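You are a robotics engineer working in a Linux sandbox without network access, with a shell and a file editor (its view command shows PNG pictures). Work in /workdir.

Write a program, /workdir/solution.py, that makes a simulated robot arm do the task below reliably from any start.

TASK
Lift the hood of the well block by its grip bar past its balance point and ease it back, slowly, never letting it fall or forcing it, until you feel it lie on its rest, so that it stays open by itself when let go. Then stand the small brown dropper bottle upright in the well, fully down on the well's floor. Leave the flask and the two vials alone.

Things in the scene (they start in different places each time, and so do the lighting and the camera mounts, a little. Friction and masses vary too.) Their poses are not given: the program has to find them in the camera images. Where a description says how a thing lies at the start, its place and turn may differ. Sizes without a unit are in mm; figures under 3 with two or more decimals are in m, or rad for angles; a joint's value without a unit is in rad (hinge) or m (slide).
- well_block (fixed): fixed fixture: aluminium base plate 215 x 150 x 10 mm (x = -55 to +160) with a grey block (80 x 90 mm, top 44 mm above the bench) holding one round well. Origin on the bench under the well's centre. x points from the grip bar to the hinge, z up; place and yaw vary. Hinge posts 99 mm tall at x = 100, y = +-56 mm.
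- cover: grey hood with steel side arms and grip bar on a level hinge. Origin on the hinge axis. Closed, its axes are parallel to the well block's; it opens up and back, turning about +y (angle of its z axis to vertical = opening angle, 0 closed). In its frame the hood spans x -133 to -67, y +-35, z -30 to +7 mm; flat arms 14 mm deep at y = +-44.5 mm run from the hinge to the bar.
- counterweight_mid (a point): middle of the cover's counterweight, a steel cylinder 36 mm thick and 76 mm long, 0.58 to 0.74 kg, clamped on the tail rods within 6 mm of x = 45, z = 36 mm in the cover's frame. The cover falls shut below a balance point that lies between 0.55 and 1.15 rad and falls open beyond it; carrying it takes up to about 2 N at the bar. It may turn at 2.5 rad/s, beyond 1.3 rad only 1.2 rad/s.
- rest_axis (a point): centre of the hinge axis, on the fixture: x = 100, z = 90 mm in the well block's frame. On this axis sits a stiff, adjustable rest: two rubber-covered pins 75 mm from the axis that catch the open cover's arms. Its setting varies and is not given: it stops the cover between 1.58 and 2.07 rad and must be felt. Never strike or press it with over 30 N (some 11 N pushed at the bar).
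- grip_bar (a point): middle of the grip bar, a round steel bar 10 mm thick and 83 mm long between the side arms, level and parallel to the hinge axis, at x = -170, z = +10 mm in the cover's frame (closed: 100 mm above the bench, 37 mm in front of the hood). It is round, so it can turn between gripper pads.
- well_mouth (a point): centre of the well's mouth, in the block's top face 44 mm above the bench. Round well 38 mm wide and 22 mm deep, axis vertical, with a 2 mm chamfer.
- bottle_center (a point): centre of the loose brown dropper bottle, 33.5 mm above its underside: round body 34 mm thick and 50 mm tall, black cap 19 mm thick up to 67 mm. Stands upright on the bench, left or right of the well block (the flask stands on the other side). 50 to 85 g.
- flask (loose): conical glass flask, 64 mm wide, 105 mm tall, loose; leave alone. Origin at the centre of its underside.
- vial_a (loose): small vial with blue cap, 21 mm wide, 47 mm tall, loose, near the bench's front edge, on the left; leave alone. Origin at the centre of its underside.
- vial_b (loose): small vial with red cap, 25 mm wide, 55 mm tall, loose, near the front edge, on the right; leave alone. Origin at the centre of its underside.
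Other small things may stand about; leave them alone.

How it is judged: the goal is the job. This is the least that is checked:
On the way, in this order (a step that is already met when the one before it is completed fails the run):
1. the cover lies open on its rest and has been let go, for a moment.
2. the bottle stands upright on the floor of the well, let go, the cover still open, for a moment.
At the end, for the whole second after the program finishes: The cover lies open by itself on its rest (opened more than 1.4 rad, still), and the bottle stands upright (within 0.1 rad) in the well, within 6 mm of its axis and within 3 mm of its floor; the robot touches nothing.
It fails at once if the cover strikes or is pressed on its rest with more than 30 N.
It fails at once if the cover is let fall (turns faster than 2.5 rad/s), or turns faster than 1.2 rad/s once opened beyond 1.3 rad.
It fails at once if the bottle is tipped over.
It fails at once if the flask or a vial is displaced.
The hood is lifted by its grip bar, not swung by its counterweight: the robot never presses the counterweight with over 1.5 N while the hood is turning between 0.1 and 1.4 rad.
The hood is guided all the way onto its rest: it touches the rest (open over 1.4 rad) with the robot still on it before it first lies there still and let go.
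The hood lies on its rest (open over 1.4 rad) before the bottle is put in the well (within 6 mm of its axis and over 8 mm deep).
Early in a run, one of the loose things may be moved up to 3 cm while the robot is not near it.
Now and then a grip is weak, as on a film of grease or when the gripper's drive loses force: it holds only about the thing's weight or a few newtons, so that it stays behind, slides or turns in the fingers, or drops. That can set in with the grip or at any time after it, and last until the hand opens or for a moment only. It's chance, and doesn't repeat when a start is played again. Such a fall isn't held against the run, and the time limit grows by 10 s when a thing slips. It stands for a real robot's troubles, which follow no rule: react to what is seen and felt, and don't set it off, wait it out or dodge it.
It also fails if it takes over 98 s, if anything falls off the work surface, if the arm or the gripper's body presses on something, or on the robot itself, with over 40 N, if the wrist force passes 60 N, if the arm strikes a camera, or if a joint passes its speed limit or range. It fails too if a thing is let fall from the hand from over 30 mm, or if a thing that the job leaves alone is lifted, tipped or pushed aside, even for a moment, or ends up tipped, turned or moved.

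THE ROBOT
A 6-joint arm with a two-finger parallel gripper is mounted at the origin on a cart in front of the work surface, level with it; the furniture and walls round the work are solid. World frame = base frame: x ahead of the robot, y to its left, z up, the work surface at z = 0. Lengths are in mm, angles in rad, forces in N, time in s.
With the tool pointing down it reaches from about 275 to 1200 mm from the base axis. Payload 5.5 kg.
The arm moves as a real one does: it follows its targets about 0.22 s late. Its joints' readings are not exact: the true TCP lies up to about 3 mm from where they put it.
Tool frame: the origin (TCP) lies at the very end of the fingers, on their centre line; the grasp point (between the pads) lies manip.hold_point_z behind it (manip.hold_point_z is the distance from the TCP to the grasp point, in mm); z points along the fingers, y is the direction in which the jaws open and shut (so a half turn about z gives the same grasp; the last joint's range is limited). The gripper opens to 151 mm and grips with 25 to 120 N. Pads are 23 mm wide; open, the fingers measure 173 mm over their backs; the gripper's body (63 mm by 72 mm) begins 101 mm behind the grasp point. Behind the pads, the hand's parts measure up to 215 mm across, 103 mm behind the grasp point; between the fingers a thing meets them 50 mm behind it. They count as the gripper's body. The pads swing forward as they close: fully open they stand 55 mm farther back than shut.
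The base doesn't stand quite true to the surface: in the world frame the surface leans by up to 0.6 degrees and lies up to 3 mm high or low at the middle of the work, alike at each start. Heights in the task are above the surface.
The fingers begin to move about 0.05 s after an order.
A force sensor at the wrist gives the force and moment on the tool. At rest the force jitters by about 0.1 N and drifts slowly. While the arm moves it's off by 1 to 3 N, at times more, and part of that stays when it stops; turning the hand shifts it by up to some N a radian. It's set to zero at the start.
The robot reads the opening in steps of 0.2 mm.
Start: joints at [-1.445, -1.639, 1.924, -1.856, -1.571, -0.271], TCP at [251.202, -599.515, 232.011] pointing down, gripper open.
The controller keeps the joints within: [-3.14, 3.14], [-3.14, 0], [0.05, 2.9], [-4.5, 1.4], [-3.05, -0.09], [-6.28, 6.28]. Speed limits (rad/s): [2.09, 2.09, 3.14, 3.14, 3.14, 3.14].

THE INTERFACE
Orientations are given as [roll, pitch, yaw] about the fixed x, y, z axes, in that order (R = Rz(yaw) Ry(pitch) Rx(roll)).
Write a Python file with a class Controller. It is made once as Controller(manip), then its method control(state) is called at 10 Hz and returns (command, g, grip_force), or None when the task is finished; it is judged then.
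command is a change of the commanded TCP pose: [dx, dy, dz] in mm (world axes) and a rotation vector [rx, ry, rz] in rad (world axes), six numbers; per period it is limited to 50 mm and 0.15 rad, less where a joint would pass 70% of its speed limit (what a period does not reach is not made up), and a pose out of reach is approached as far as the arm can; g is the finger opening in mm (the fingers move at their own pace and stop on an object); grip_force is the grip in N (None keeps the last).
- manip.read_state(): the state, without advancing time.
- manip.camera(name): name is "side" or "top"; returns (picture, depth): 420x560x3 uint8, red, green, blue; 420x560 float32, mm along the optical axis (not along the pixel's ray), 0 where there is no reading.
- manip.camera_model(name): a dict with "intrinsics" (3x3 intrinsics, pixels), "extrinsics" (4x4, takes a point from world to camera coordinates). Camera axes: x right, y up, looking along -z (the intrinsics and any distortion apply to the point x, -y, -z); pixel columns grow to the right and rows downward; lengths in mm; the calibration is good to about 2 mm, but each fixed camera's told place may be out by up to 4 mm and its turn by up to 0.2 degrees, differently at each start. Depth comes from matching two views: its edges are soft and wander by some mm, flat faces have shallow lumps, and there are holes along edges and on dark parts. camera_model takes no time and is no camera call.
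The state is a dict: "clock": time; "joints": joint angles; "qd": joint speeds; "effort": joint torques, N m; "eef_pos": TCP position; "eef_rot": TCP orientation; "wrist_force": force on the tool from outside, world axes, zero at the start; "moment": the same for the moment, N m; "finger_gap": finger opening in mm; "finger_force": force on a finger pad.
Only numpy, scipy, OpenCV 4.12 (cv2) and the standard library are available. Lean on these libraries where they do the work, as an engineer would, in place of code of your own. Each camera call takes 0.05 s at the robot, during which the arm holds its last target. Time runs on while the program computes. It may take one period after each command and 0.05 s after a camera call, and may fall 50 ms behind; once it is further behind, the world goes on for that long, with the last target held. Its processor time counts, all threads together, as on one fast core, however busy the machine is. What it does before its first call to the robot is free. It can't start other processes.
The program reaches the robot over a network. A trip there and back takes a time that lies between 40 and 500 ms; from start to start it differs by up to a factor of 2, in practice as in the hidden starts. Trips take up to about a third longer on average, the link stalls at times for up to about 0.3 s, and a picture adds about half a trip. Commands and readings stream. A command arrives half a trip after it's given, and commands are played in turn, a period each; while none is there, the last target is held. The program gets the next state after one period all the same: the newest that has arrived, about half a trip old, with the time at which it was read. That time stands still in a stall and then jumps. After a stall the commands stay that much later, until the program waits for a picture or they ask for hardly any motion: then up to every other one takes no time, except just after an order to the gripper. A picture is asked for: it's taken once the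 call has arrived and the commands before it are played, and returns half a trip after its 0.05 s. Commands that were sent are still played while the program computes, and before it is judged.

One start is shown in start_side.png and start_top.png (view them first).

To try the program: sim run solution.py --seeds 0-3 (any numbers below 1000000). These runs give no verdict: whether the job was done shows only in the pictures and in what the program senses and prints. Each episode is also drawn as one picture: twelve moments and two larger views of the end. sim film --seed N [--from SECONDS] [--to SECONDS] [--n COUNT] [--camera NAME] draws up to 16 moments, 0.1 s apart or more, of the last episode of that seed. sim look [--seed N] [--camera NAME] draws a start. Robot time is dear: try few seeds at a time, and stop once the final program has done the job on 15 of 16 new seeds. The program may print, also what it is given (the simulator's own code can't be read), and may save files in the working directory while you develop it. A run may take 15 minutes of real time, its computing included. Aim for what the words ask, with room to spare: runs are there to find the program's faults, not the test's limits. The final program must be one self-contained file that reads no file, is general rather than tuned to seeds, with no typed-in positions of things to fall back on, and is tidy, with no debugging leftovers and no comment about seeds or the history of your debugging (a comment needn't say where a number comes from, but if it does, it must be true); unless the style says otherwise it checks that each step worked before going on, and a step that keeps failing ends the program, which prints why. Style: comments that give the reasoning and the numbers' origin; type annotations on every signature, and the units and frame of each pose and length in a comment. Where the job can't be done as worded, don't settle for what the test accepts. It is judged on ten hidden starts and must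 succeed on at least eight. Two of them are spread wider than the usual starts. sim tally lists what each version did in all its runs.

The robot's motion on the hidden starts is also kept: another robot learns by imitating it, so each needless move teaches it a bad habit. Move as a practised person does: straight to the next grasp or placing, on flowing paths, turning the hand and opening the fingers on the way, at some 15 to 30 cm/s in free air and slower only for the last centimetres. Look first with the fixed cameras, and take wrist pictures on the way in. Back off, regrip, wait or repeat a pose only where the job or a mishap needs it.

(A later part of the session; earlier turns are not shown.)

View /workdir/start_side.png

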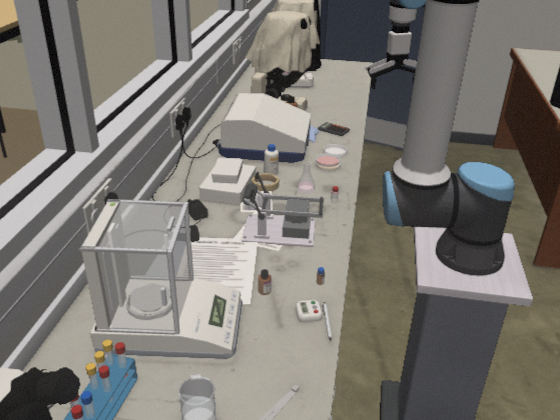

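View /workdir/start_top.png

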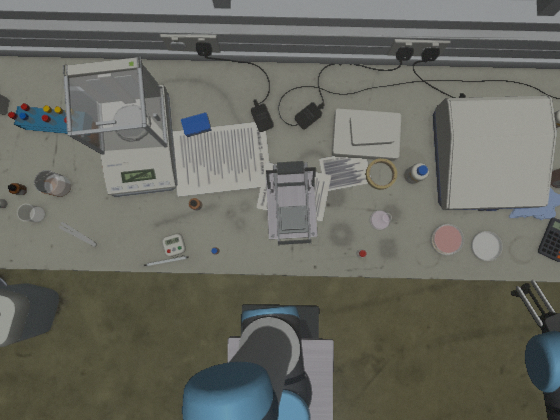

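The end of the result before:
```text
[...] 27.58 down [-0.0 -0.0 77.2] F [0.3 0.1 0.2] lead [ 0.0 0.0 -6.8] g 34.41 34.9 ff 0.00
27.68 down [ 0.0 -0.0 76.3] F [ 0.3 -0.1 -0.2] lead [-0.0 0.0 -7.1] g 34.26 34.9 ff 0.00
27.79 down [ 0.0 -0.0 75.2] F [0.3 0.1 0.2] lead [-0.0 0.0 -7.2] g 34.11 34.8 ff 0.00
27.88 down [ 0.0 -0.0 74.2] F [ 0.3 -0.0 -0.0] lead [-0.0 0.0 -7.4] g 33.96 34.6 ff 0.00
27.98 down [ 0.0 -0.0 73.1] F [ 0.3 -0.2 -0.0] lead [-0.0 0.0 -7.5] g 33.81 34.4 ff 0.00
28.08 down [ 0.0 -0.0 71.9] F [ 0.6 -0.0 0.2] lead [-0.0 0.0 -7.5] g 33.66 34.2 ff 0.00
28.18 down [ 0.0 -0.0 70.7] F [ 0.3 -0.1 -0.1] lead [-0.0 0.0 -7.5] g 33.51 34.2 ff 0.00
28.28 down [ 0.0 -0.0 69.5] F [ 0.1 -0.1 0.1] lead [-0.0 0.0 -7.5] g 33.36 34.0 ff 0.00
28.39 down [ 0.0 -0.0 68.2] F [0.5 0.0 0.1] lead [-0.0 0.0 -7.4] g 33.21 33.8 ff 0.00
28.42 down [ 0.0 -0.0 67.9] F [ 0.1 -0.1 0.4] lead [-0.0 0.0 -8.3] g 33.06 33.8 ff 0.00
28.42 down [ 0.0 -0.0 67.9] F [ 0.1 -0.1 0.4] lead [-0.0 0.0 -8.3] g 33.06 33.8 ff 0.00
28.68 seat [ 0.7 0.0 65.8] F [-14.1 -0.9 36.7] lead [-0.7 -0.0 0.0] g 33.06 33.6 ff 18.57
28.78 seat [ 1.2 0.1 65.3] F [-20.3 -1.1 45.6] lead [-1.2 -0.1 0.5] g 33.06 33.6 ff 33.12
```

```bash
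cd /workdir; sim film --seed 0 --from 26.4 --to 28.9 --n 12 --camera side
```

View /workdir/pics/film_14_0.png

```text
picture: /workdir/pics/part_0_0.png
```

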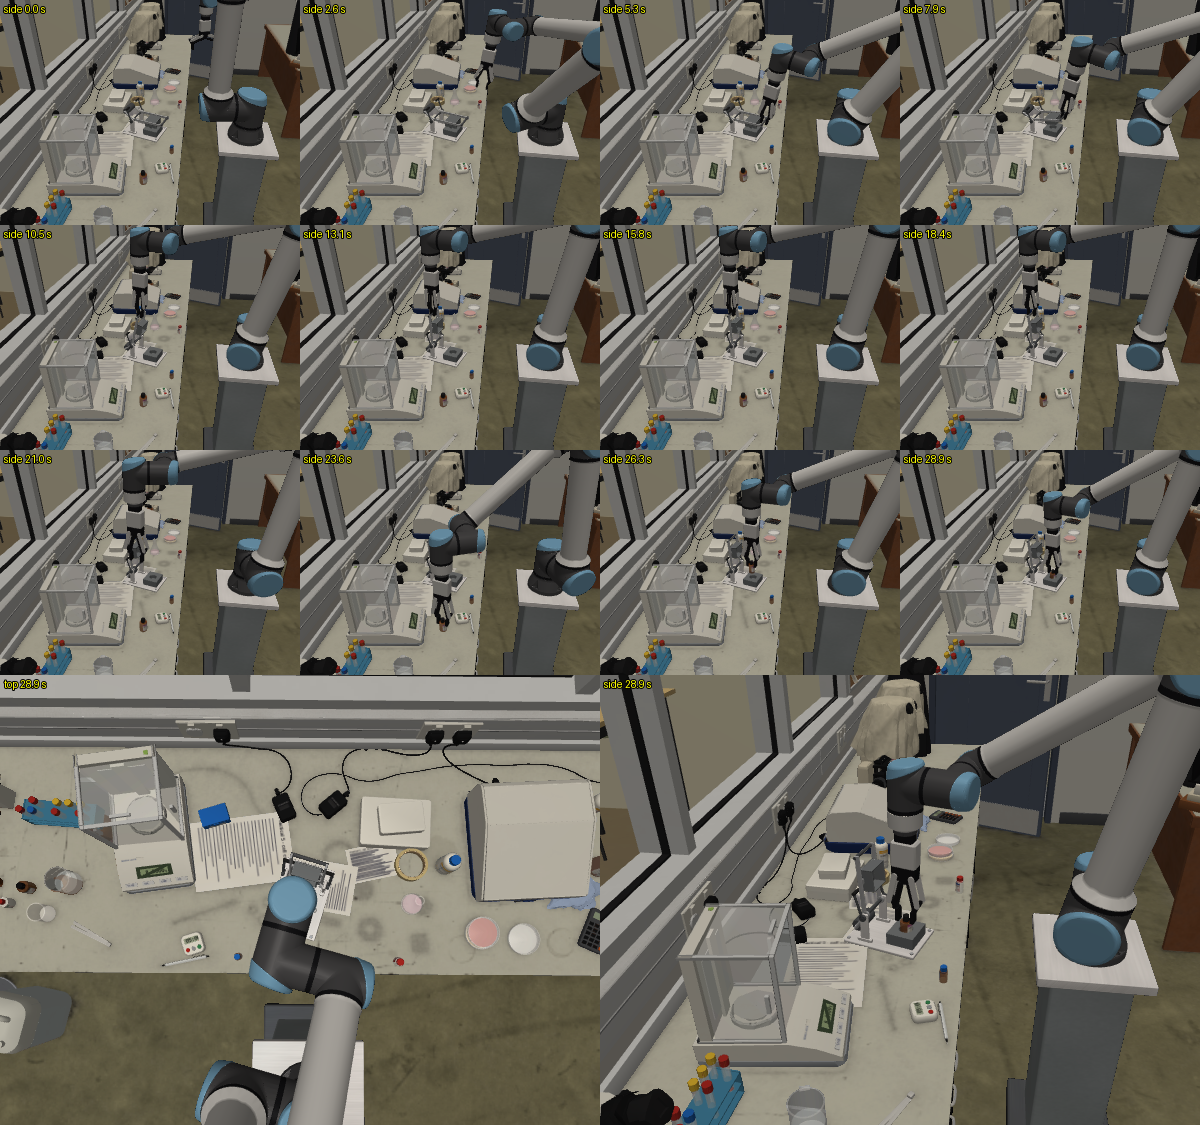

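```bash
cd /workdir; cat > t2.py <<'E'
from util import load
from solution import *
import solution,inspect
src=inspect.getsource(spot_bottle).replace("    return fit_bottle","    s2=np.where(np.linalg.norm(xy - xy[best], axis=-1) > 25, score, 0);print(xy[best],xy[np.unravel_index(s2.argmax(),score.shape)],s2.max(),end=' ')\n    return fit_bottle")
exec(src)
for i in range(12):
    d=load(i);v=View(*d['top'][0],d['top_m']);q=spot_bottle(v,HeightMap(v),np.array([500,0]),600)
    a,b=[View(*d['side'][k],d['side_m']) for k in(0,1)]
    c=a.project(np.append(q,40));out=[]
    for sh in([0,0],[.5,0],[0,.5],[0,1],[1,0]):
        A=cv2.getRectSubPix(a.log_grey,(19,27),tuple(c));B=cv2.getRectSubPix(b.log_grey,(19,27),tuple(c+sh));out.append(np.corrcoef(A.ravel(),B.ravel())[0,1])
    P=Block(np.r_[np.load('ps.npy')[i,:2],0],np.load('ps.npy')[i,2]).from_world(a.cloud())
    print(np.round(out,3),np.all(abs(P-[0,0,97])<[28,28,14],1).sum())
E
python3 t2.py; python3 -c "
from show import *
for l in rd(0):
  if l['tag'] in('seat','rest') or 'cent' in l['tag']: print(l['tag'],l['wrist_force'].round(2),l['moment'].round(3))"
```

```text
[500. 428.] [ 386. -240.] 0.057534836 [0.998 0.986 0.991 0.97  0.948] 172
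[528. 284.] [ 698. -264.] 0.020219825 [0.999 0.982 0.99  0.967 0.925] 212
[412. 228.] [ 704. -268.] 0.020254746 [0.999 0.979 0.99  0.969 0.93 ] 122
[614. 272.] [ 428. -216.] 0.06856097 [0.999 0.982 0.988 0.965 0.93 ] 200
[510. 252.] [ 636. -368.] 0.021824652 [1.    0.982 0.988 0.947 0.935] 221
[604. 280.] [ 700. -316.] 0.013568476 [0.999 0.983 0.992 0.975 0.933] 173
[ 474. -326.] [ 466. -302.] 0.023797467 [0.999 0.977 0.985 0.952 0.911] 161
[544. 310.] [ 380. -186.] 0.06112175 [0.998 0.984 0.986 0.961 0.932] 214
[ 484. -278.] [ 696. -262.] 0.019352473 [1.    0.982 0.991 0.969 0.93 ] 200
[ 554. -240.] [ 700. -260.] 0.020590836 [1.    0.982 0.994 0.976 0.934] 189
[454. 426.] [ 376. -228.] 0.056582507 [1.    0.983 0.994 0.98  0.943] 148
[ 574. -382.] [ 566. -358.] 0.02231133 [1.    0.991 0.993 0.977 0.964] 193
centre [-1.97  0.57  0.95] [ 0.396  1.389 -0.017]
centre [-9.09  2.18  3.85] [ 1.076  3.955 -0.058]
centre [-2.55  0.5   0.66] [ 0.468  1.587 -0.008]
centre [ 0.63 -0.12 -0.17] [0.182 0.603 0.005]
centre [ 0.15 -0.16  0.09] [0.182 0.631 0.004]
centre [ 0.27 -0.11 -0.03] [ 0.17   0.612 -0.002]
centre [ 0.42 -0.06  0.13] [ 0.176  0.612 -0.007]
centre [ 0.32 -0.17  0.08] [0.178 0.62  0.006]
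rest [-0.04 -0.36  0.26] [-0.039  0.189 -0.039]
rest [-0.84 -0.05  0.63] [ 0.016  0.447 -0.019]
rest [-1.81  0.02  1.29] [ 0.089  0.798 -0.033]
rest [-1.77  0.03  1.19] [ 0.095  0.795 -0.032]
rest [-1.29 -0.11  0.65] [ 0.036  0.531 -0.023]
rest [-0.49 -0.15  0.11] [-0.025  0.286 -0.021]
rest [-0.16 -0.15  0.02] [-0.029  0.172 -0.023]
rest [-0.08 -0.12  0.04] [-0.04   0.134 -0.046]
rest [ 0.07 -0.28 -0.14] [-0.024  0.097 -0.011]
rest [ 0.03 -0.18 -0.16] [-0.037  0.103 -0.034]
seat [-13.75   3.2   36.67] [ 1.446  6.218 -0.007]
seat [-19.76   4.83  45.58] [2.141e+00 8.755e+00 6.000e-03]
```

```bash
cd /workdir; python3 - <<'E'
s=open('solution.py').read()
s=s[:s.index('# ---------------------------------------------------------------------------------------------\n# Planning')]
a=s.index('def spot_bottle');b=s.index('def fit_bottle')
s=s[:a]+'''def cover_is_shut(view: View, block: Block) -> bool:
    """Whether the side camera sees the hood's top where it lies when shut."""
    on_hood = np.all(abs(block.from_world(view.cloud()) - [0, 0, 97]) < [28, 28, 10], axis=1)
    return on_hood.sum() > 60  # the shut hood gives over 100 readings


def well_is_filled(view: View, block: Block) -> bool:
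    """Whether the side camera sees something stand out of the well as the bottle does."""
    points = block.from_world(view.cloud())
    above_mouth = (np.hypot(points[:, 0], points[:, 1]) < 28) & (abs(points[:, 2] - 75) < 20)
    return above_mouth.sum() > 25


def looks_unchanged(before: View, after: View, bottle: Array) -> bool:
    """Whether two pictures of one camera show the same thing round the bottle's base (world, mm)."""
    centre = tuple(before.project(bottle + 40 * UP))
    patches = [cv2.getRectSubPix(view.log_grey, (19, 27), centre) for view in (before, after)]
    # Noise alone leaves the likeness at 0.998; a shift of half a pixel takes it to about 0.99.
    return cv2.matchTemplate(*patches, cv2.TM_CCOEFF_NORMED).item() > 0.993


def ground_under(block: Block, point: Array) -> float:
    """Height (mm) of what a bottle stands on at a world point: well, block, plate or bench."""
    x, y, _ = block.from_world(point)
    if np.hypot(x, y) < 8:
        return FLOOR_Z
    return max((top for x0, x1, y0, y1, top in FIXTURE_TOPS[:2] if x0 < x < x1 and y0 < y < y1),
               default=0.0)


def spot_bottle(view: View, bench: HeightMap, block: Block, centre: Array,
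                reach: float) -> Optional[Array]:
    """The upright bottle's base (world, mm) within reach (mm) of a point, from the top camera."""
    # Seen from above it is a dark cap in a brown ring.  The picture is laid flat at the height
    # between shoulder and cap, on a grid twice as fine as the height map's.
    pitch = CELL / 2
    xy = MAP_LOW + pitch * np.stack(np.indices(2 * np.array(bench.heights.shape)), axis=-1)
    pixels = view.project(np.dstack([xy, np.full(xy.shape[:2], 55.0)])).astype(np.float32)
    red, green, blue = cv2.split(cv2.remap(view.colour, pixels, None, cv2.INTER_LINEAR))
    # Brown has more green than blue, which tells it from the one vial's red cap.
    brown = np.maximum(np.minimum(red - blue, 4 * (green - blue)), 0) / (red + green + blue + 60)
    radius = pitch * np.hypot(*(np.indices((31, 31)) - 15))

    def ring(image: Array, inner: float, outer: float) -> Array:
        kernel = ((radius >= inner) & (radius <= outer)).astype(np.float32)
        return cv2.filter2D(image, -1, kernel / kernel.sum())

    score = ring(brown, 11, 16) - np.maximum(ring(brown, 0, 6), ring(brown, 24, 30))
    tallest = ndimage.maximum_filter(bench.heights, 7).repeat(2, axis=0).repeat(2, axis=1)
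    score *= ((ring(red, 0, 6) < 0.8 * ring(red, 11, 16)) & (tallest > 48) & (tallest < 125)
              & (np.linalg.norm(xy - centre[:2], axis=-1) < reach))
    best = np.unravel_index(score.argmax(), score.shape)
    if score[best] < 0.06:  # the bottle scores 0.09 or more, other things half of this limit
        return None
    ground = ground_under(block, np.append(xy[best], 0))
    return fit_bottle(view, np.append(xy[best], ground))


def fit_bottle(view: View, guess: Array) -> Array:
    """Refine x and y of the bottle's base (world, mm) by fitting a drawing of it to the picture."""
    column, row = np.round(view.project(guess + BODY_HEIGHT * UP)).astype(int)
    rows, columns = np.mgrid[row - 8:row + 9, column - 8:column + 9].reshape(2, -1)
    rays = view.rays(columns, rows)
    eye, drift = view.pose[:3, 3] - guess[2] * UP, rays[:, :2] / rays[:, 2:]
    colours = view.colour[rows, columns]

    def covered(xy: Array, radius: float, low: float, high: float) -> Array:
        """The share of each pixel (3 mm wide, slightly blurred) that an upright cylinder fills."""
        nearest = eye[2] + ((xy - eye[:2]) * drift).sum(axis=1) / (drift ** 2).sum(axis=1)
        passing = eye[:2] + drift * (np.clip(nearest, low, high) - eye[2])[:, None]
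        return np.clip(0.5 + (radius - np.linalg.norm(passing - xy, axis=1)) / 4, 0, 1)

    def misfit(xy: Array) -> Array:
        """What is left of the pixels when each part is given the colour that suits it best."""
        cap = covered(xy, CAP_RADIUS, BODY_HEIGHT, BOTTLE_HEIGHT)
        shoulder = np.maximum(cap, covered(xy, BODY_RADIUS, BODY_HEIGHT - 4, BODY_HEIGHT - 2))
        body = np.maximum(shoulder, covered(xy, BODY_RADIUS, 0, BODY_HEIGHT - 2))
        parts = np.column_stack([cap, shoulder - cap, body - shoulder, 1 - body])
        return (parts @ np.linalg.lstsq(parts, colours, rcond=None)[0] - colours).ravel()

    fit = optimize.least_squares(misfit, guess[:2], diff_step=1e-4, loss="soft_l1", f_scale=10)
    return np.append(fit.x, guess[2])


'''
s+='''# ---------------------------------------------------------------------------------------------
# Planning
# ---------------------------------------------------------------------------------------------

TRAVEL_SPEED, CARRY_SPEED = 280.0, 200.0  # mm/s
ACCELERATION, BRAKING = 600.0, 350.0  # mm/s^2
GRIP_FORCE = 25.0  # N: the gripper's least, and ample for a load of 2 N
TRIES = 4  # of each step, before the program gives up

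BAR_THICKNESS = 10.0  # mm
# 11 mm free on either side of the bar, and the far finger still passes the hood, 37 mm behind it.
BAR_OPENING = 32.0  # mm
# Leaning the hand lets the near pad push the bar along its arc from the start.
BAR_LEAN = 0.2  # rad
# The pads give about 7 N for each mm that the opening is set below a thing's size (measured),
# so a set opening makes a pinch lighter than the gripper's least force.
BAR_PINCH = BAR_THICKNESS - 0.3  # mm; 2 N
PINCH_FROM = 0.5  # rad of opening, just short of the lowest balance point
SWING_RATE, CREEP_RATE = 0.45, 0.012  # rad/s; at the bar 77 mm/s and 2 mm/s
# The pins' angle less the opening at which the rest is felt (measured), and the margin on it.
PIN_LEAD, PIN_DOUBT = 0.204, 0.04  # rad

BOTTLE_OPENING = 52.0  # mm; 9 mm free on either side
BOTTLE_PINCH = 2 * BODY_RADIUS - 0.8  # mm; 6 N
# The TCP's height (mm) over the bottle's base: the pads hold the body's top 18 mm, above its
# centre of mass, and end 10 mm above the block when the bottle stands in the well.
GRASP_Z = 30.0
SLIDE_ROOM = 22.0  # mm kept free under the carried bottle, which may slide down those 18 mm unfelt
SENSOR_TO_TCP = 400.0  # mm from the point the wrist's moment refers to (measured)


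def hand_rotation(yaw: float, lean: float = 0.0) -> Rotation:
    """The tool pointing down, jaws along a world yaw, the wrist leant back along it (rad)."""
    return Rotation.from_euler("ZY", [yaw, -lean]) * Rotation.from_euler("ZX", [-np.pi / 2, np.pi])


def smooth(share: float) -> float:
    """An S-curve from 0 to 1 as share goes from 0 to 1, level beyond."""
    share = min(max(share, 0.0), 1.0)
    return share * share * (3 - 2 * share)


def plan_path(guides: list[Array], speed: float, end_speed: float) -> tuple[Array, Array]:
    """One point (mm) per period along a flowing curve, and the share of the way done at each.

    The curve is the quadratic B-spline of the guide points: it runs from the first to the last
    and touches the middle of each inner leg.  Speeds are in mm/s.
    """
    spans = len(guides) - 2
    curve = BSpline(np.r_[0, 0, np.arange(spans + 1), spans, spans], np.array(guides), 2)
    dense = curve(np.linspace(0, spans, 1000))
    along = np.r_[0, np.cumsum(np.linalg.norm(np.diff(dense, axis=0), axis=1) + 1e-9)]
    distance, step = np.linspace(0, along[-1], 300, retstep=True)
    points = interp1d(along, dense, axis=0)(distance)
    # Squared speeds: limited in the bends, then by how fast each limit can be left or reached.
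    bend = np.linalg.norm(np.gradient(np.gradient(points, step, axis=0), step, axis=0), axis=1)
    limit = np.minimum(speed ** 2, ACCELERATION / (bend + 1e-9))
    limit[0], limit[-1] = 0.0, end_speed ** 2
    apart = distance[:, None] - distance
    speeds = np.sqrt((limit + 2 * np.where(apart > 0, ACCELERATION, -BRAKING) * apart).min(axis=1))
    times = np.r_[0, np.cumsum(2 * step / (speeds[1:] + speeds[:-1]))]
    ticks = np.linspace(0, times[-1], int(np.ceil(times[-1] / PERIOD)) + 1)[1:]
    reached = np.interp(ticks, times, distance)
    return interp1d(distance, points, axis=0)(reached), reached / distance[-1]


def at_height(point: Array, z: float) -> Array:
    """The world point (mm) above or below another at height z."""
    return np.append(point[:2], z)


def highest_along(clutter: Array, start: Array, end: Array, width: float) -> float:
    """Height of the tallest clutter within a width of a line over the bench (world, mm)."""
    line, offsets = (end - start)[:2], clutter[:, :2] - start[:2]
    share = np.clip(offsets @ line / max(line @ line, 1e-6), 0, 1)
    near = np.linalg.norm(offsets - share[:, None] * line, axis=1) < width
    return float(clutter[near, 2].max(initial=0.0))


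def free_yaw(clutter: Array, grasp: Array, preferred: float) -> float:
    """The jaws' world yaw (rad), nearest the preferred one, that keeps the open hand off clutter."""
    half = BOTTLE_OPENING / 2
    # Fingers and knuckles: half sizes along and across the jaws, and height above the TCP (mm).
    parts = np.array([[half + 11, 12, 0], [half + 35, 22, 45]])
    near = clutter[np.linalg.norm(clutter[:, :2] - grasp[:2], axis=1) < 100]

    def clearance(turn: float) -> float:
        local = Block(grasp, preferred + turn).from_world(near)[:, None]
        outside = np.dstack([abs(local[..., :2]) - parts[:, :2], parts[:, 2] - local[..., 2]])
        return np.linalg.norm(np.maximum(outside, 0), axis=2).min(initial=12)  # 12 mm is enough

    return preferred + max(sorted(np.arange(-7, 8) * 0.2, key=abs), key=clearance)


# ---------------------------------------------------------------------------------------------
# Acting
# ---------------------------------------------------------------------------------------------

class Controller:
    """Does the job as one generator that yields a command each period."""

    def __init__(self, manip: Any) -> None:
        self.manip = manip
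        self.state: State = manip.read_state()
        self.fresh = True  # False while the link stalls and the state stands still
        # The commanded TCP pose (world; mm) and opening (mm).
        self.position = np.array(self.state["eef_pos"], float)
        self.rotation = Rotation.from_euler("xyz", self.state["eef_rot"])
        self.opening = float(self.state["finger_gap"])
        # What the first look finds, where the top camera puts it (world; mm).
        self.seen: Block
        self.bottle: Array  # the centre of its base
        self.clutter: Array  # points (n, 3) on all else
        # The block where the arm finds it.  Camera and arm disagree by some mm, alike for block
        # and bottle.  Along the block's x this is felt at the grip bar.  Along y it drops out:
        # the bottle sits off the pads' middle by just as much as the hand stands off the well.
        self.block: Block
        self.job = self.do_job()

    def control(self, state: State) -> Optional[Command]:
        """The next command, or None when the job is done or has failed."""
        self.fresh = state["clock"] > self.state["clock"]
        self.state = state
        try:
            return next(self.job, None)
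        except Failure as failure:
            print(f"Stopped at {state['clock']:.1f} s: {failure}.")
            return None

    def do_job(self) -> Steps:
        """Look, open the cover, put the bottle in."""
        first_side, top = self.look("side"), self.look("top")
        bench = HeightMap(top)
        self.seen, pin_angle, pin_contrast = refine_fixture(top, match_fixture(bench))
        self.block = Block(self.seen.origin, self.seen.yaw)
        self.clutter = bench.points()
        if not self.find_bottle(top, bench, self.seen.origin, 600):
            raise Failure("the bottle is not in the top picture")
        # The pins only tell where to start feeling for the rest.  If they are not seen clearly
        # (they show a contrast of 0.55 or more), its whole range is felt through.
        expected = pin_angle - PIN_LEAD if pin_contrast > 0.35 else REST_MIN
        yield from self.open_cover(float(np.clip(expected, REST_MIN, REST_MAX)) - PIN_DOUBT)

        # The bottle may have been moved meanwhile.  If the arm now hides it from above, the
        # side camera can still tell that it has not.
        top = self.look("top")
        if not (self.find_bottle(top, HeightMap(top), self.bottle, 45)
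                or looks_unchanged(first_side, self.look("side"), self.bottle)):
            yield from self.search_bottle(self.bottle, 45)
        yield from self.put_bottle_in()
        print(f"Done at {self.state['clock']:.1f} s: cover on its rest, bottle in the well.")

    # --- Moving and sensing ---

    def step(self, position: Optional[Array] = None,
             rotation: Optional[Rotation] = None) -> Command:
        """The command that makes a TCP pose (world; mm) the target; what is left out is held."""
        position = self.position if position is None else position
        rotation = self.rotation if rotation is None else rotation
        change = np.r_[position - self.position, (rotation * self.rotation.inv()).as_rotvec()]
        self.position, self.rotation = position, rotation
        return change, self.opening, GRIP_FORCE

    def wait(self, done: Callable[[], bool], timeout: float) -> Steps:
        """Hold still until done() or for a timeout (s, not counting stalls); returns done()."""
        while timeout > 0 and not done():
            yield self.step()
            timeout -= PERIOD * self.fresh
        return done()

    def lag(self) -> float:
        """How far (mm) the TCP is from its target."""
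        return float(np.linalg.norm(self.state["eef_pos"] - self.position))

    def settle(self, within: float) -> Steps:
        """Wait for the TCP to come within some mm of its target."""
        if not (yield from self.wait(lambda: self.lag() < within, 2.5)):
            raise Failure(f"the arm stays {self.lag():.0f} mm short of its target")

    def glide(self, guides: list[Array], rotation: Optional[Rotation] = None,
              opening: Optional[float] = None, speed: float = TRAVEL_SPEED,
              end_speed: float = 0.0, lost: Callable[[], bool] = lambda: False) -> Steps:
        """Follow guide points (world; mm), turning and opening (mm) in the middle of the way.

        Returns False if it broke off because lost() came true.
        """
        first_rotation, first_opening = self.rotation, self.opening
        turn = np.zeros(3) if rotation is None else (rotation * self.rotation.inv()).as_rotvec()
        for point, share in zip(*plan_path([self.position, *guides], speed, end_speed)):
            if lost():
                return False
            progress = smooth((share - 0.1) / 0.7)
            if opening is not None:
                self.opening = first_opening + progress * (opening - first_opening)
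            yield self.step(point, Rotation.from_rotvec(progress * turn) * first_rotation)
        return True

    def shift(self, change: Array) -> Steps:
        """Move straight by a vector (world; mm)."""
        yield from self.glide([self.position + change / 2, self.position + change])

    def grip(self, size: float) -> Steps:
        """Shut the fingers; returns whether they stopped on something of that size (mm)."""
        self.opening = 0.0
        # The pads give 2 mm under the full force; a weak grip never reaches that force.
        yield from self.wait(lambda: self.state["finger_force"] > 15
                             or self.state["finger_gap"] < size - 4, 0.8)
        return abs(self.state["finger_gap"] - size) < 4

    def release(self, opening: float) -> Steps:
        """Open the fingers (mm) and see that they are under way."""
        self.opening = opening
        if not (yield from self.wait(lambda: self.state["finger_gap"] > opening - 7, 2.0)):
            raise Failure("the fingers do not open")

    def look(self, camera: str) -> View:
        """Take a picture."""
        return View(*self.manip.camera(camera), self.manip.camera_model(camera))

    # --- The cover ---

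    def bar_pose(self, angle: float, radius: float, lean: float) -> tuple[Array, Rotation]:
        """TCP pose (world) that holds the bar at an opening angle and a radius (mm) from the hinge."""
        rotation = hand_rotation(self.block.yaw, lean)
        bar = self.block.to_world(on_arc(angle + BAR_LEAD, radius))
        return bar + rotation.apply([0, 0, self.manip.hold_point_z]), rotation

    def read_arc(self) -> tuple[float, float, float, float]:
        """The grasp point's opening angle (rad) and radius (mm), as measured, and the force (N)
        on the hand outwards from the hinge and against the opening."""
        rotation = Rotation.from_euler("xyz", self.state["eef_rot"])
        point = self.state["eef_pos"] - rotation.apply([0, 0, self.manip.hold_point_z])
        x, _, z = self.block.from_world(point) - HINGE
        force_x, _, force_z = self.state["wrist_force"] @ self.block.axes()
        radius = np.hypot(x, z)
        return (np.arctan2(z, -x) - BAR_LEAD, radius,
                (force_x * x + force_z * z) / radius, (force_z * x - force_x * z) / radius)

    def open_cover(self, creep_from: float) -> Steps:
        """Lay the cover on its rest and let go; the rest lies beyond creep_from (rad)."""
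        for _ in range(TRIES):
            if (yield from self.take_bar()) and (yield from self.swing_cover(creep_from)):
                yield from self.release(BAR_OPENING - 6)
                return
            print(f"The grip bar got away at {self.state['clock']:.1f} s.")
            yield from self.release(BAR_OPENING)
            yield from self.shift(self.rotation.apply([0, 0, -30]))
            if not cover_is_shut(self.look("side"), self.block):
                yield from self.wait(lambda: False, 1.0)  # it may still be on its way
                if not cover_is_shut(self.look("side"), self.block):
                    print("It had passed its balance point and has gone on to its rest.")
                    return
        raise Failure("the grip bar keeps getting away")

    def take_bar(self) -> Steps:
        """Grip the shut cover's bar, centred by touch; returns whether it is held."""
        position, rotation = self.bar_pose(0, BAR_RADIUS, BAR_LEAN)
        back = rotation.apply([0, 0, -1])
        height = np.clip(self.position[2] - position[2], 40, 100)
        yield from self.glide([position + height * back, position + 20 * back, position],
                              rotation, BAR_OPENING)
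        yield from self.settle(8)
        self.opening = 24.0
        yield from self.settle(1.5)
        # The hinge does not give, so shutting off centre would force it: close in at 10 mm/s
        # until one pad touches.  The gap then tells how far off the bar is, the force which way.
        unloaded = self.state["wrist_force"]
        while self.state["finger_force"] < 0.5:
            if self.state["finger_gap"] < BAR_THICKNESS - 3:
                return False
            self.opening = max(self.opening - 1.0 * self.fresh, 0.0)
            yield self.step()
        across = self.block.axes() @ [np.cos(BAR_LEAN), 0, np.sin(BAR_LEAN)]
        push = (self.state["wrist_force"] - unloaded) @ across
        self.opening = self.state["finger_gap"]
        offset = ((self.state["eef_pos"] - position) @ across + 0.04 * push  # a pad gives 0.04 mm/N
                  + np.sign(push) * max(self.opening - BAR_THICKNESS, 0) / 2)
        self.block.origin = self.block.origin + self.block.axes()[:, 0] * offset / np.cos(BAR_LEAN)
        yield self.step(*self.bar_pose(0, BAR_RADIUS, BAR_LEAN))
        yield from self.wait(lambda: self.lag() < 0.8, 0.5)
        return (yield from self.grip(BAR_THICKNESS))

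    def swing_cover(self, creep_from: float) -> Steps:
        """Take the bar round its arc until the rest is felt; returns False if the bar is lost.

        Against the hinge the arm is as stiff as 60 N/mm (measured), too stiff for a firm grip
        all the way.  So the grip is firm only to lift the cover off, while the hand follows the
        radius it feels.  Then it eases to a pinch in which the bar can turn and slide, and the
        pads carry the cover by their faces.
        """
        angle, rate, radius = 0.0, 0.0, BAR_RADIUS  # commanded: rad, rad/s, mm
        resistances: list[float] = []  # N, against the opening
        untouched = 0  # readings in a row without the bar
        while angle < REST_MAX + 0.08:
            felt, reach, outward, resistance = self.read_arc()
            if self.fresh:
                untouched = untouched + 1 if self.state["finger_force"] < 0.05 else 0
            if self.state["finger_gap"] < BAR_THICKNESS - 4 or untouched > 4:
                return False
            if felt > REST_MIN - 0.1 and self.fresh:
                # The rest takes the cover's weight off the hand and then pushes back.  The
                # sensor's noise grows with the speed, and so does the lag.
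                usual = float(np.median(resistances[-12:]))
                if resistance - usual > 1.0 + 0.1 * self.lag():
                    if (yield from self.confirm_rest(felt, radius, usual)):
                        return True
                    angle, rate, creep_from = felt, 0.0, min(creep_from, felt)
            resistances.append(resistance)

            room = max(creep_from - angle - rate * PERIOD, 0.0)
            rate = min(rate + 0.8 * PERIOD, SWING_RATE, np.sqrt(CREEP_RATE ** 2 + room))
            if self.fresh or angle < REST_MIN - 0.1:  # never towards the rest without readings
                angle += rate * PERIOD
            if angle < PINCH_FROM:
                # The joints' readings show the arm's give; the two pads add 0.02 mm/N.
                radius = np.clip((radius + reach + 0.02 * outward) / 2,
                                 BAR_RADIUS - 2.5, BAR_RADIUS + 2.5)
            else:
                self.opening = BAR_PINCH
                # Up to 0.9 rad friction could wedge the bar towards the hinge: drift outwards.
                radius += 4.0 * rate * PERIOD * (angle < 0.9)
            inside = 0.02 * rate ** 2 * BAR_RADIUS  # mm by which the lagging arm cuts the arc
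            lean = BAR_LEAN * (1 - smooth((angle - 0.8) / 0.7))
            yield self.step(*self.bar_pose(angle, radius + inside, lean))
        raise Failure("no rest was felt within its range")

    def confirm_rest(self, angle: float, radius: float, usual: float) -> Steps:
        """Stop at an opening angle; returns whether the force goes on rising above the usual (N).

        The arm runs on by a fraction of a mm, which is plain to feel on the rest and not in air.
        """
        yield self.step(*self.bar_pose(angle, radius, 0.0))
        if not (yield from self.wait(lambda: self.read_arc()[3] - usual > 1.7, 0.4)):
            return False
        yield from self.wait(lambda: False, 0.2)  # let the press ease off before letting go
        return True

    # --- The bottle ---

    def find_bottle(self, top: View, bench: HeightMap, centre: Array, reach: float) -> bool:
        """Note the bottle, if it is seen within reach of a point (world; mm), and what is round it."""
        bottle = spot_bottle(top, bench, self.seen, centre, reach)
        if bottle is None:
            return False
        self.bottle = bottle
        points = bench.points()
        clutter = np.vstack([self.clutter, points[points[:, 2] < 130]])  # higher up is the arm
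        # The fixture changes shape and is passed by its known sizes instead.
        x, y, _ = self.seen.from_world(clutter).T
        on_fixture = (x > -90) & (x < 200) & (abs(y) < 85)
        self.clutter = clutter[~on_fixture
                               & (np.linalg.norm(clutter[:, :2] - bottle[:2], axis=1) > 30)]
        return True

    def cross_to(self, goal: Array, rotation: Rotation) -> Steps:
        """Take the empty hand up out of where it is, across, and down to a point (world; mm)."""
        start = self.position
        # Whatever stands between the fingers is left behind 30 mm up.
        cruise = max(start[2] + 45, highest_along(self.clutter, start, goal, 70) + 25)
        over = max(goal[2] + 90, highest_along(self.clutter, (start + goal) / 2, goal, 70) + 25)
        yield from self.glide([start + 10 * UP, at_height(start, cruise),
                               at_height(goal, max(over, cruise - 30)),
                               at_height(goal, min(over, goal[2] + 40)), goal],
                              rotation, BOTTLE_OPENING)

    def search_bottle(self, centre: Array, reach: float) -> Steps:
        """Stand clear of the top camera's view of a point (world; mm) and find the bottle near it."""
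        distance = np.hypot(centre[0], centre[1])
        lookout = at_height(centre * max(distance - 90 - reach / 2, 330) / distance, 170)
        start = self.position
        yield from self.glide([at_height(start, max(start[2] + 60, 170)),
                               at_height(lookout, max(start[2] + 30, 170)), lookout],
                              hand_rotation(self.block.yaw), BOTTLE_OPENING)
        yield from self.settle(25)
        top = self.look("top")
        if not self.find_bottle(top, HeightMap(top), centre, reach):
            raise Failure("the bottle is not standing where it should be")

    def put_bottle_in(self) -> Steps:
        """Stand the bottle on the well's floor and leave it there."""
        for _ in range(TRIES):
            if (yield from self.take_bottle()) and (yield from self.carry_bottle()) \\
                    and (yield from self.seat_bottle()):
                # Narrow enough to pass the open hood, then up until the tips are above the cap.
                yield from self.release(2 * BODY_RADIUS + 12)
                yield from self.shift(60 * UP)
                side = self.look("side")
                if cover_is_shut(side, self.block):
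                    raise Failure("the cover has fallen shut")
                if well_is_filled(side, self.block):
                    return
            print(f"The bottle got away at {self.state['clock']:.1f} s.")
            where = self.state["eef_pos"]
            yield from self.release(BOTTLE_OPENING)
            yield from self.search_bottle(where, 130)
            if self.bottle[2] == FLOOR_Z:
                return  # it has slid into the well
        raise Failure("the bottle keeps getting away")

    def take_bottle(self) -> Steps:
        """Grip the standing bottle's body from above; returns whether it is held."""
        grasp = self.bottle + self.block.origin - self.seen.origin + GRASP_Z * UP
        yield from self.cross_to(grasp, hand_rotation(free_yaw(self.clutter, grasp, self.block.yaw)))
        yield from self.settle(5)
        return (yield from self.grip(2 * BODY_RADIUS))

    def body_lost(self) -> bool:
        """Whether the fingers have closed past the bottle's body."""
        return self.state["finger_gap"] < 2 * BODY_RADIUS - 6

    def carry_bottle(self) -> Steps:
        """Bring the bottle over the well; returns whether it is still held."""
        start = self.position
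        well = self.block.to_world([0, 0, MOUTH_Z + GRASP_Z + SLIDE_ROOM])
        # Come in from the side or the front, never past the hinge posts and the open cover.
        local = self.block.from_world(start)
        local *= min(1.0, 110 / np.hypot(local[0], local[1]))
        beside = self.block.to_world([min(local[0], 0.0), local[1], 0])
        # The width allows for the bottle's own and for a thing having been moved by 30 mm.
        height = max(well[2] + 14,
                     highest_along(self.clutter, start, beside, 50) + GRASP_Z + SLIDE_ROOM)
        away = start + (beside - start) * min(0.5, 70 / max(np.linalg.norm((beside - start)[:2]), 1))
        guides = [at_height(point, height) for point in (start, away, beside, well)]
        return (yield from self.glide([*guides, well], hand_rotation(self.block.yaw),
                                      speed=CARRY_SPEED, end_speed=35, lost=self.body_lost))

    def seat_bottle(self) -> Steps:
        """Lower the bottle until the well's floor is felt; returns whether it was.

        In a light pinch the bottle slides rather than being pressed hard on what it meets, and
        can follow the chamfer.
        """
        seated = FLOOR_Z + GRASP_Z  # the TCP's height (mm) if the bottle has not slid
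        self.opening = BOTTLE_PINCH
        for _ in range(TRIES + 2):
            lifts: list[float] = []  # N, upwards on the hand
            while True:
                lifts.append(self.state["wrist_force"][2])
                if lifts[-1] - np.median(lifts[-12:]) > 3.0:
                    break
                if self.position[2] < seated - 9:
                    return False
                unloaded = self.state
                speed = 35.0 if self.position[2] > MOUTH_Z + GRASP_Z + 10 else 14.0  # mm/s
                yield self.step(self.position - speed * PERIOD * self.fresh * UP)
            touch = self.state
            if touch["eef_pos"][2] < seated + 15:  # the rim stops it at least 18 mm short
                yield self.step(at_height(self.position, touch["eef_pos"][2]))
                return True
            # It stands on the rim, which bears on the side the bottle is off to.  That point
            # of its base follows from the moment, given its height.
            force = touch["wrist_force"] - unloaded["wrist_force"]
            moment = 1000 * (touch["moment"] - unloaded["moment"])  # N mm
            bearing = (np.cross(UP, moment) - (SENSOR_TO_TCP + GRASP_Z) * force) * [1, 1, 0]
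            print(f"The bottle met the well's rim at {touch['clock']:.1f} s.")
            yield self.step(at_height(self.position, touch["eef_pos"][2] + 3))
            yield from self.wait(lambda: self.lag() < 1.5, 1.0)
            yield self.step(self.position - 2.5 * bearing / np.linalg.norm(bearing))
            yield from self.wait(lambda: self.lag() < 1.0, 1.0)
        raise Failure("the bottle does not go into the well")
'''
s=s.replace("import BSpline","import BSpline, interp1d")
open('solution.py','w').write(s)
E
cat > t2.py <<'E'
from util import load
from solution import *
import solution,inspect
src=inspect.getsource(spot_bottle).replace("    ground = ","    s2=np.where(np.linalg.norm(xy - xy[best], axis=-1) > 25, score, 0);print(score[best],xy[np.unravel_index(s2.argmax(),score.shape)],s2.max(),end=' ')\n    ground = ")
exec(src)
for i in range(12):
    d=load(i);v=View(*d['top'][0],d['top_m']);h=HeightMap(v);b=refine_fixture(v,match_fixture(h))[0];q=spot_bottle(v,h,b,np.array([500,0]),600)
    a=View(*d['side'][0],d['side_m'])
    print(q,np.all(abs(b.from_world(a.cloud())-[0,0,97])<[28,28,10],1).sum())
E
python3 t2.py
cat > summ.py <<'E'
from show import *
import solution as S
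np.set_printoptions(precision=1,suppress=True,linewidth=200)
for n in sys.argv[1:]:
    L=rd(n);pics=[p for l in L for p in l['pics']]
    v=S.View(*pics[1][1:]);b,pin,co=S.refine_fixture(v,S.match_fixture(S.HeightMap(v)))
    o,yaw=L[-1]['block'];B=S.Block(o,yaw);t=lambda k:[l for l in L if k in l['tag']]
    def arc(l):
        q=B.from_world(l['eef_pos']-Rot.from_euler('xyz',l['eef_rot']).apply([0,0,18]))-S.HINGE;ph=np.arctan2(q[2],-q[0]);F=l['wrist_force']@B.axes()
        return ph-.0588,np.hypot(q[0],q[2]),F@[-np.cos(ph),0,np.sin(ph)],F@[np.sin(ph),0,np.cos(ph)]
    s=f"{n}: T {L[-1]['clock']:.1f} blk {o[:2]} {yaw:.2f} e {b.from_world(o)[0]:.1f} barF {max(np.linalg.norm(l['wrist_force']) for l in t('take_bar')):.0f}"
    sw=t('swing');cf=t('confirm')
    if sw: A=np.array([arc(l) for l in sw]);s+=f" Fr {A[3:,2].min():.0f}..{A[3:,2].max():.0f} R {A[-1,1]:.1f}"
    if cf:
        i=[k for k,l in enumerate(L) if 'confirm' in l['tag']];C=np.array([arc(l) for l in L[i[0]:i[-1]+4]]);base=np.median(A[-12:,3])
        creep=sum(1 for l in sw if arc(l)[0]>1.4 and np.linalg.norm(l['cmd']-l['eef_pos'])<1.6)
        s+=f" | rest {C[0,0]:.3f} lead {pin-C[0,0]:.3f} lean {base:.1f} press {C[:,3].min():.1f} nconf {len(cf)} creep {creep/10} ff {cf[0]['finger_force']:.1f}"
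    se=t('seat')
    if se:
        k=max(k for k,l in enumerate(L) if 'seat' in l['tag']);Z=L[k:k+5]
        s+=f" | floor {se[-1]['eef_pos'][2]-52:.1f} F {max((l['wrist_force']@B.axes() for l in Z),key=lambda f:f[2])} latF {max(np.hypot(*l['wrist_force'][:2]) for l in se[8:-1] or se):.1f} ff {se[-2]['finger_force']:.1f}"
    if pics[-1][0]=='side':
        P=B.from_world(S.View(*pics[-1][1:]).cloud());s+=f" well {((np.hypot(P[:,0],P[:,1])<28)&(abs(P[:,2]-75)<20)).sum()} hood {np.all(abs(P-[0,0,97])<[28,28,10],1).sum()}"
    ca=t('carry')
    if ca:s+=f" carry ff {min(l['finger_force'] for l in ca):.0f}"
    print(s,''.join(p[0][0] for p in pics))
E
./go.sh 0 3; python3 summ.py 0 1 2 3
```

```text
0.1156103 [488. 406.] 0.026108786 [501.25512452 430.67510459   0.        ] 166
0.15262501 [ 698. -264.] 0.020219825 [528.68471552 285.58890783   0.        ] 201
0.15073381 [ 704. -268.] 0.020254746 [411.42421887 229.015669     0.        ] 34
0.1352609 [ 700. -270.] 0.022051219 [615.1851925  275.03603969   0.        ] 188
0.1881884 [ 636. -368.] 0.021824652 [511.86649872 253.87497032   0.        ] 208
0.16593677 [ 640. -374.] 0.018452672 [605.53619182 281.61388311   0.        ] 172
0.11045853 [ 466. -302.] 0.023804594 [ 473.04567575 -327.03240425    0.        ] 163
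0.17560296 [ 702. -270.] 0.019918337 [544.96225567 311.79423025   0.        ] 212
0.16182609 [ 696. -262.] 0.019352473 [ 483.90058149 -279.77864915    0.        ] 199
0.16125767 [ 700. -260.] 0.020590836 [ 554.99535316 -241.06276071    0.        ] 172
0.094262525 [ 700. -268.] 0.017213408 [455.28306797 427.74260302   0.        ] 148
0.123903416 [ 566. -358.] 0.029650107 [ 574.22457089 -383.23586251    0.        ] 194
seed 0: ran (28.9 s, 0.33 s of it while the program computed)
  peaks: {'wrist_N': 24.04, 'joint_speed': 0.41}
  printed:
    Done at 27.1 s: cover on its rest, bottle in the well.
seed 1: ran (31.19 s, 0.45 s of it while the program computed)
  peaks: {'wrist_N': 34.45, 'joint_speed': 0.42}
  printed:
    The bottle met the well's rim at 25.2 s.
    Done at 29.5 s: cover on its rest, bottle in the well.
seed 2: ran (27.9 s, 0.28 s of it while the program computed)
  peaks: {'wrist_N': 25.26, 'joint_speed': 0.33}
  printed:
    Done at 26.3 s: cover on its rest, bottle in the well.
seed 3: ran (28.28 s, 0.28 s of it while the program computed)
  peaks: {'wrist_N': 17.08, 'joint_speed': 0.34}
  printed:
    Done at 26.7 s: cover on its rest, bottle in the well.
seed 0 drawn, picture: /workdir/pics/film_18_0.png
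seed 1 drawn, picture: /workdir/pics/film_18_1.png
seed 2 drawn, picture: /workdir/pics/film_18_2.png
seed 3 drawn, picture: /workdir/pics/film_18_3.png
4 run
0: T 27.1 blk [509.9  40.9] -0.29 e -1.8 barF 10 Fr -3..6 R 172.4 | rest 1.663 lead 0.205 lean 1.5 press -2.3 nconf 3 creep 3.5 ff 2.7 | floor 1.3 F [-10.4  -0.7  20.1] latF 0.9 ff 9.8 well 64 hood 6 carry ff 19 stts
1: T 29.5 blk [518.2 156.9] 0.27 e 2.7 barF 5 Fr -4..5 R 172.5 | rest 1.730 lead 0.203 lean 1.4 press -1.9 nconf 3 creep 3.8 ff 2.9 | floor 0.7 F [-18.4   2.2  29.4] latF 6.5 ff 13.1 well 113 hood 8 carry ff 25 sttsts
2: T 26.3 blk [542.  -46.9] -0.25 e -2.0 barF 8 Fr -3..5 R 172.6 | rest 1.829 lead 0.201 lean 1.6 press -1.6 nconf 3 creep 3.9 ff 2.6 | floor -0.1 F [-14.4  -0.2  22.1] latF 0.5 ff 9.7 well 67 hood 8 carry ff 19 stts
3: T 26.7 blk [559.4  20.2] 0.05 e 1.3 barF 4 Fr -4..7 R 172.5 | rest 2.029 lead 0.195 lean 1.7 press -1.2 nconf 3 creep 4.4 ff 2.9 | floor 1.4 F [-5.5 -0.5 15.8] latF 0.6 ff 8.6 well 112 hood 0 carry ff 18 stts
```

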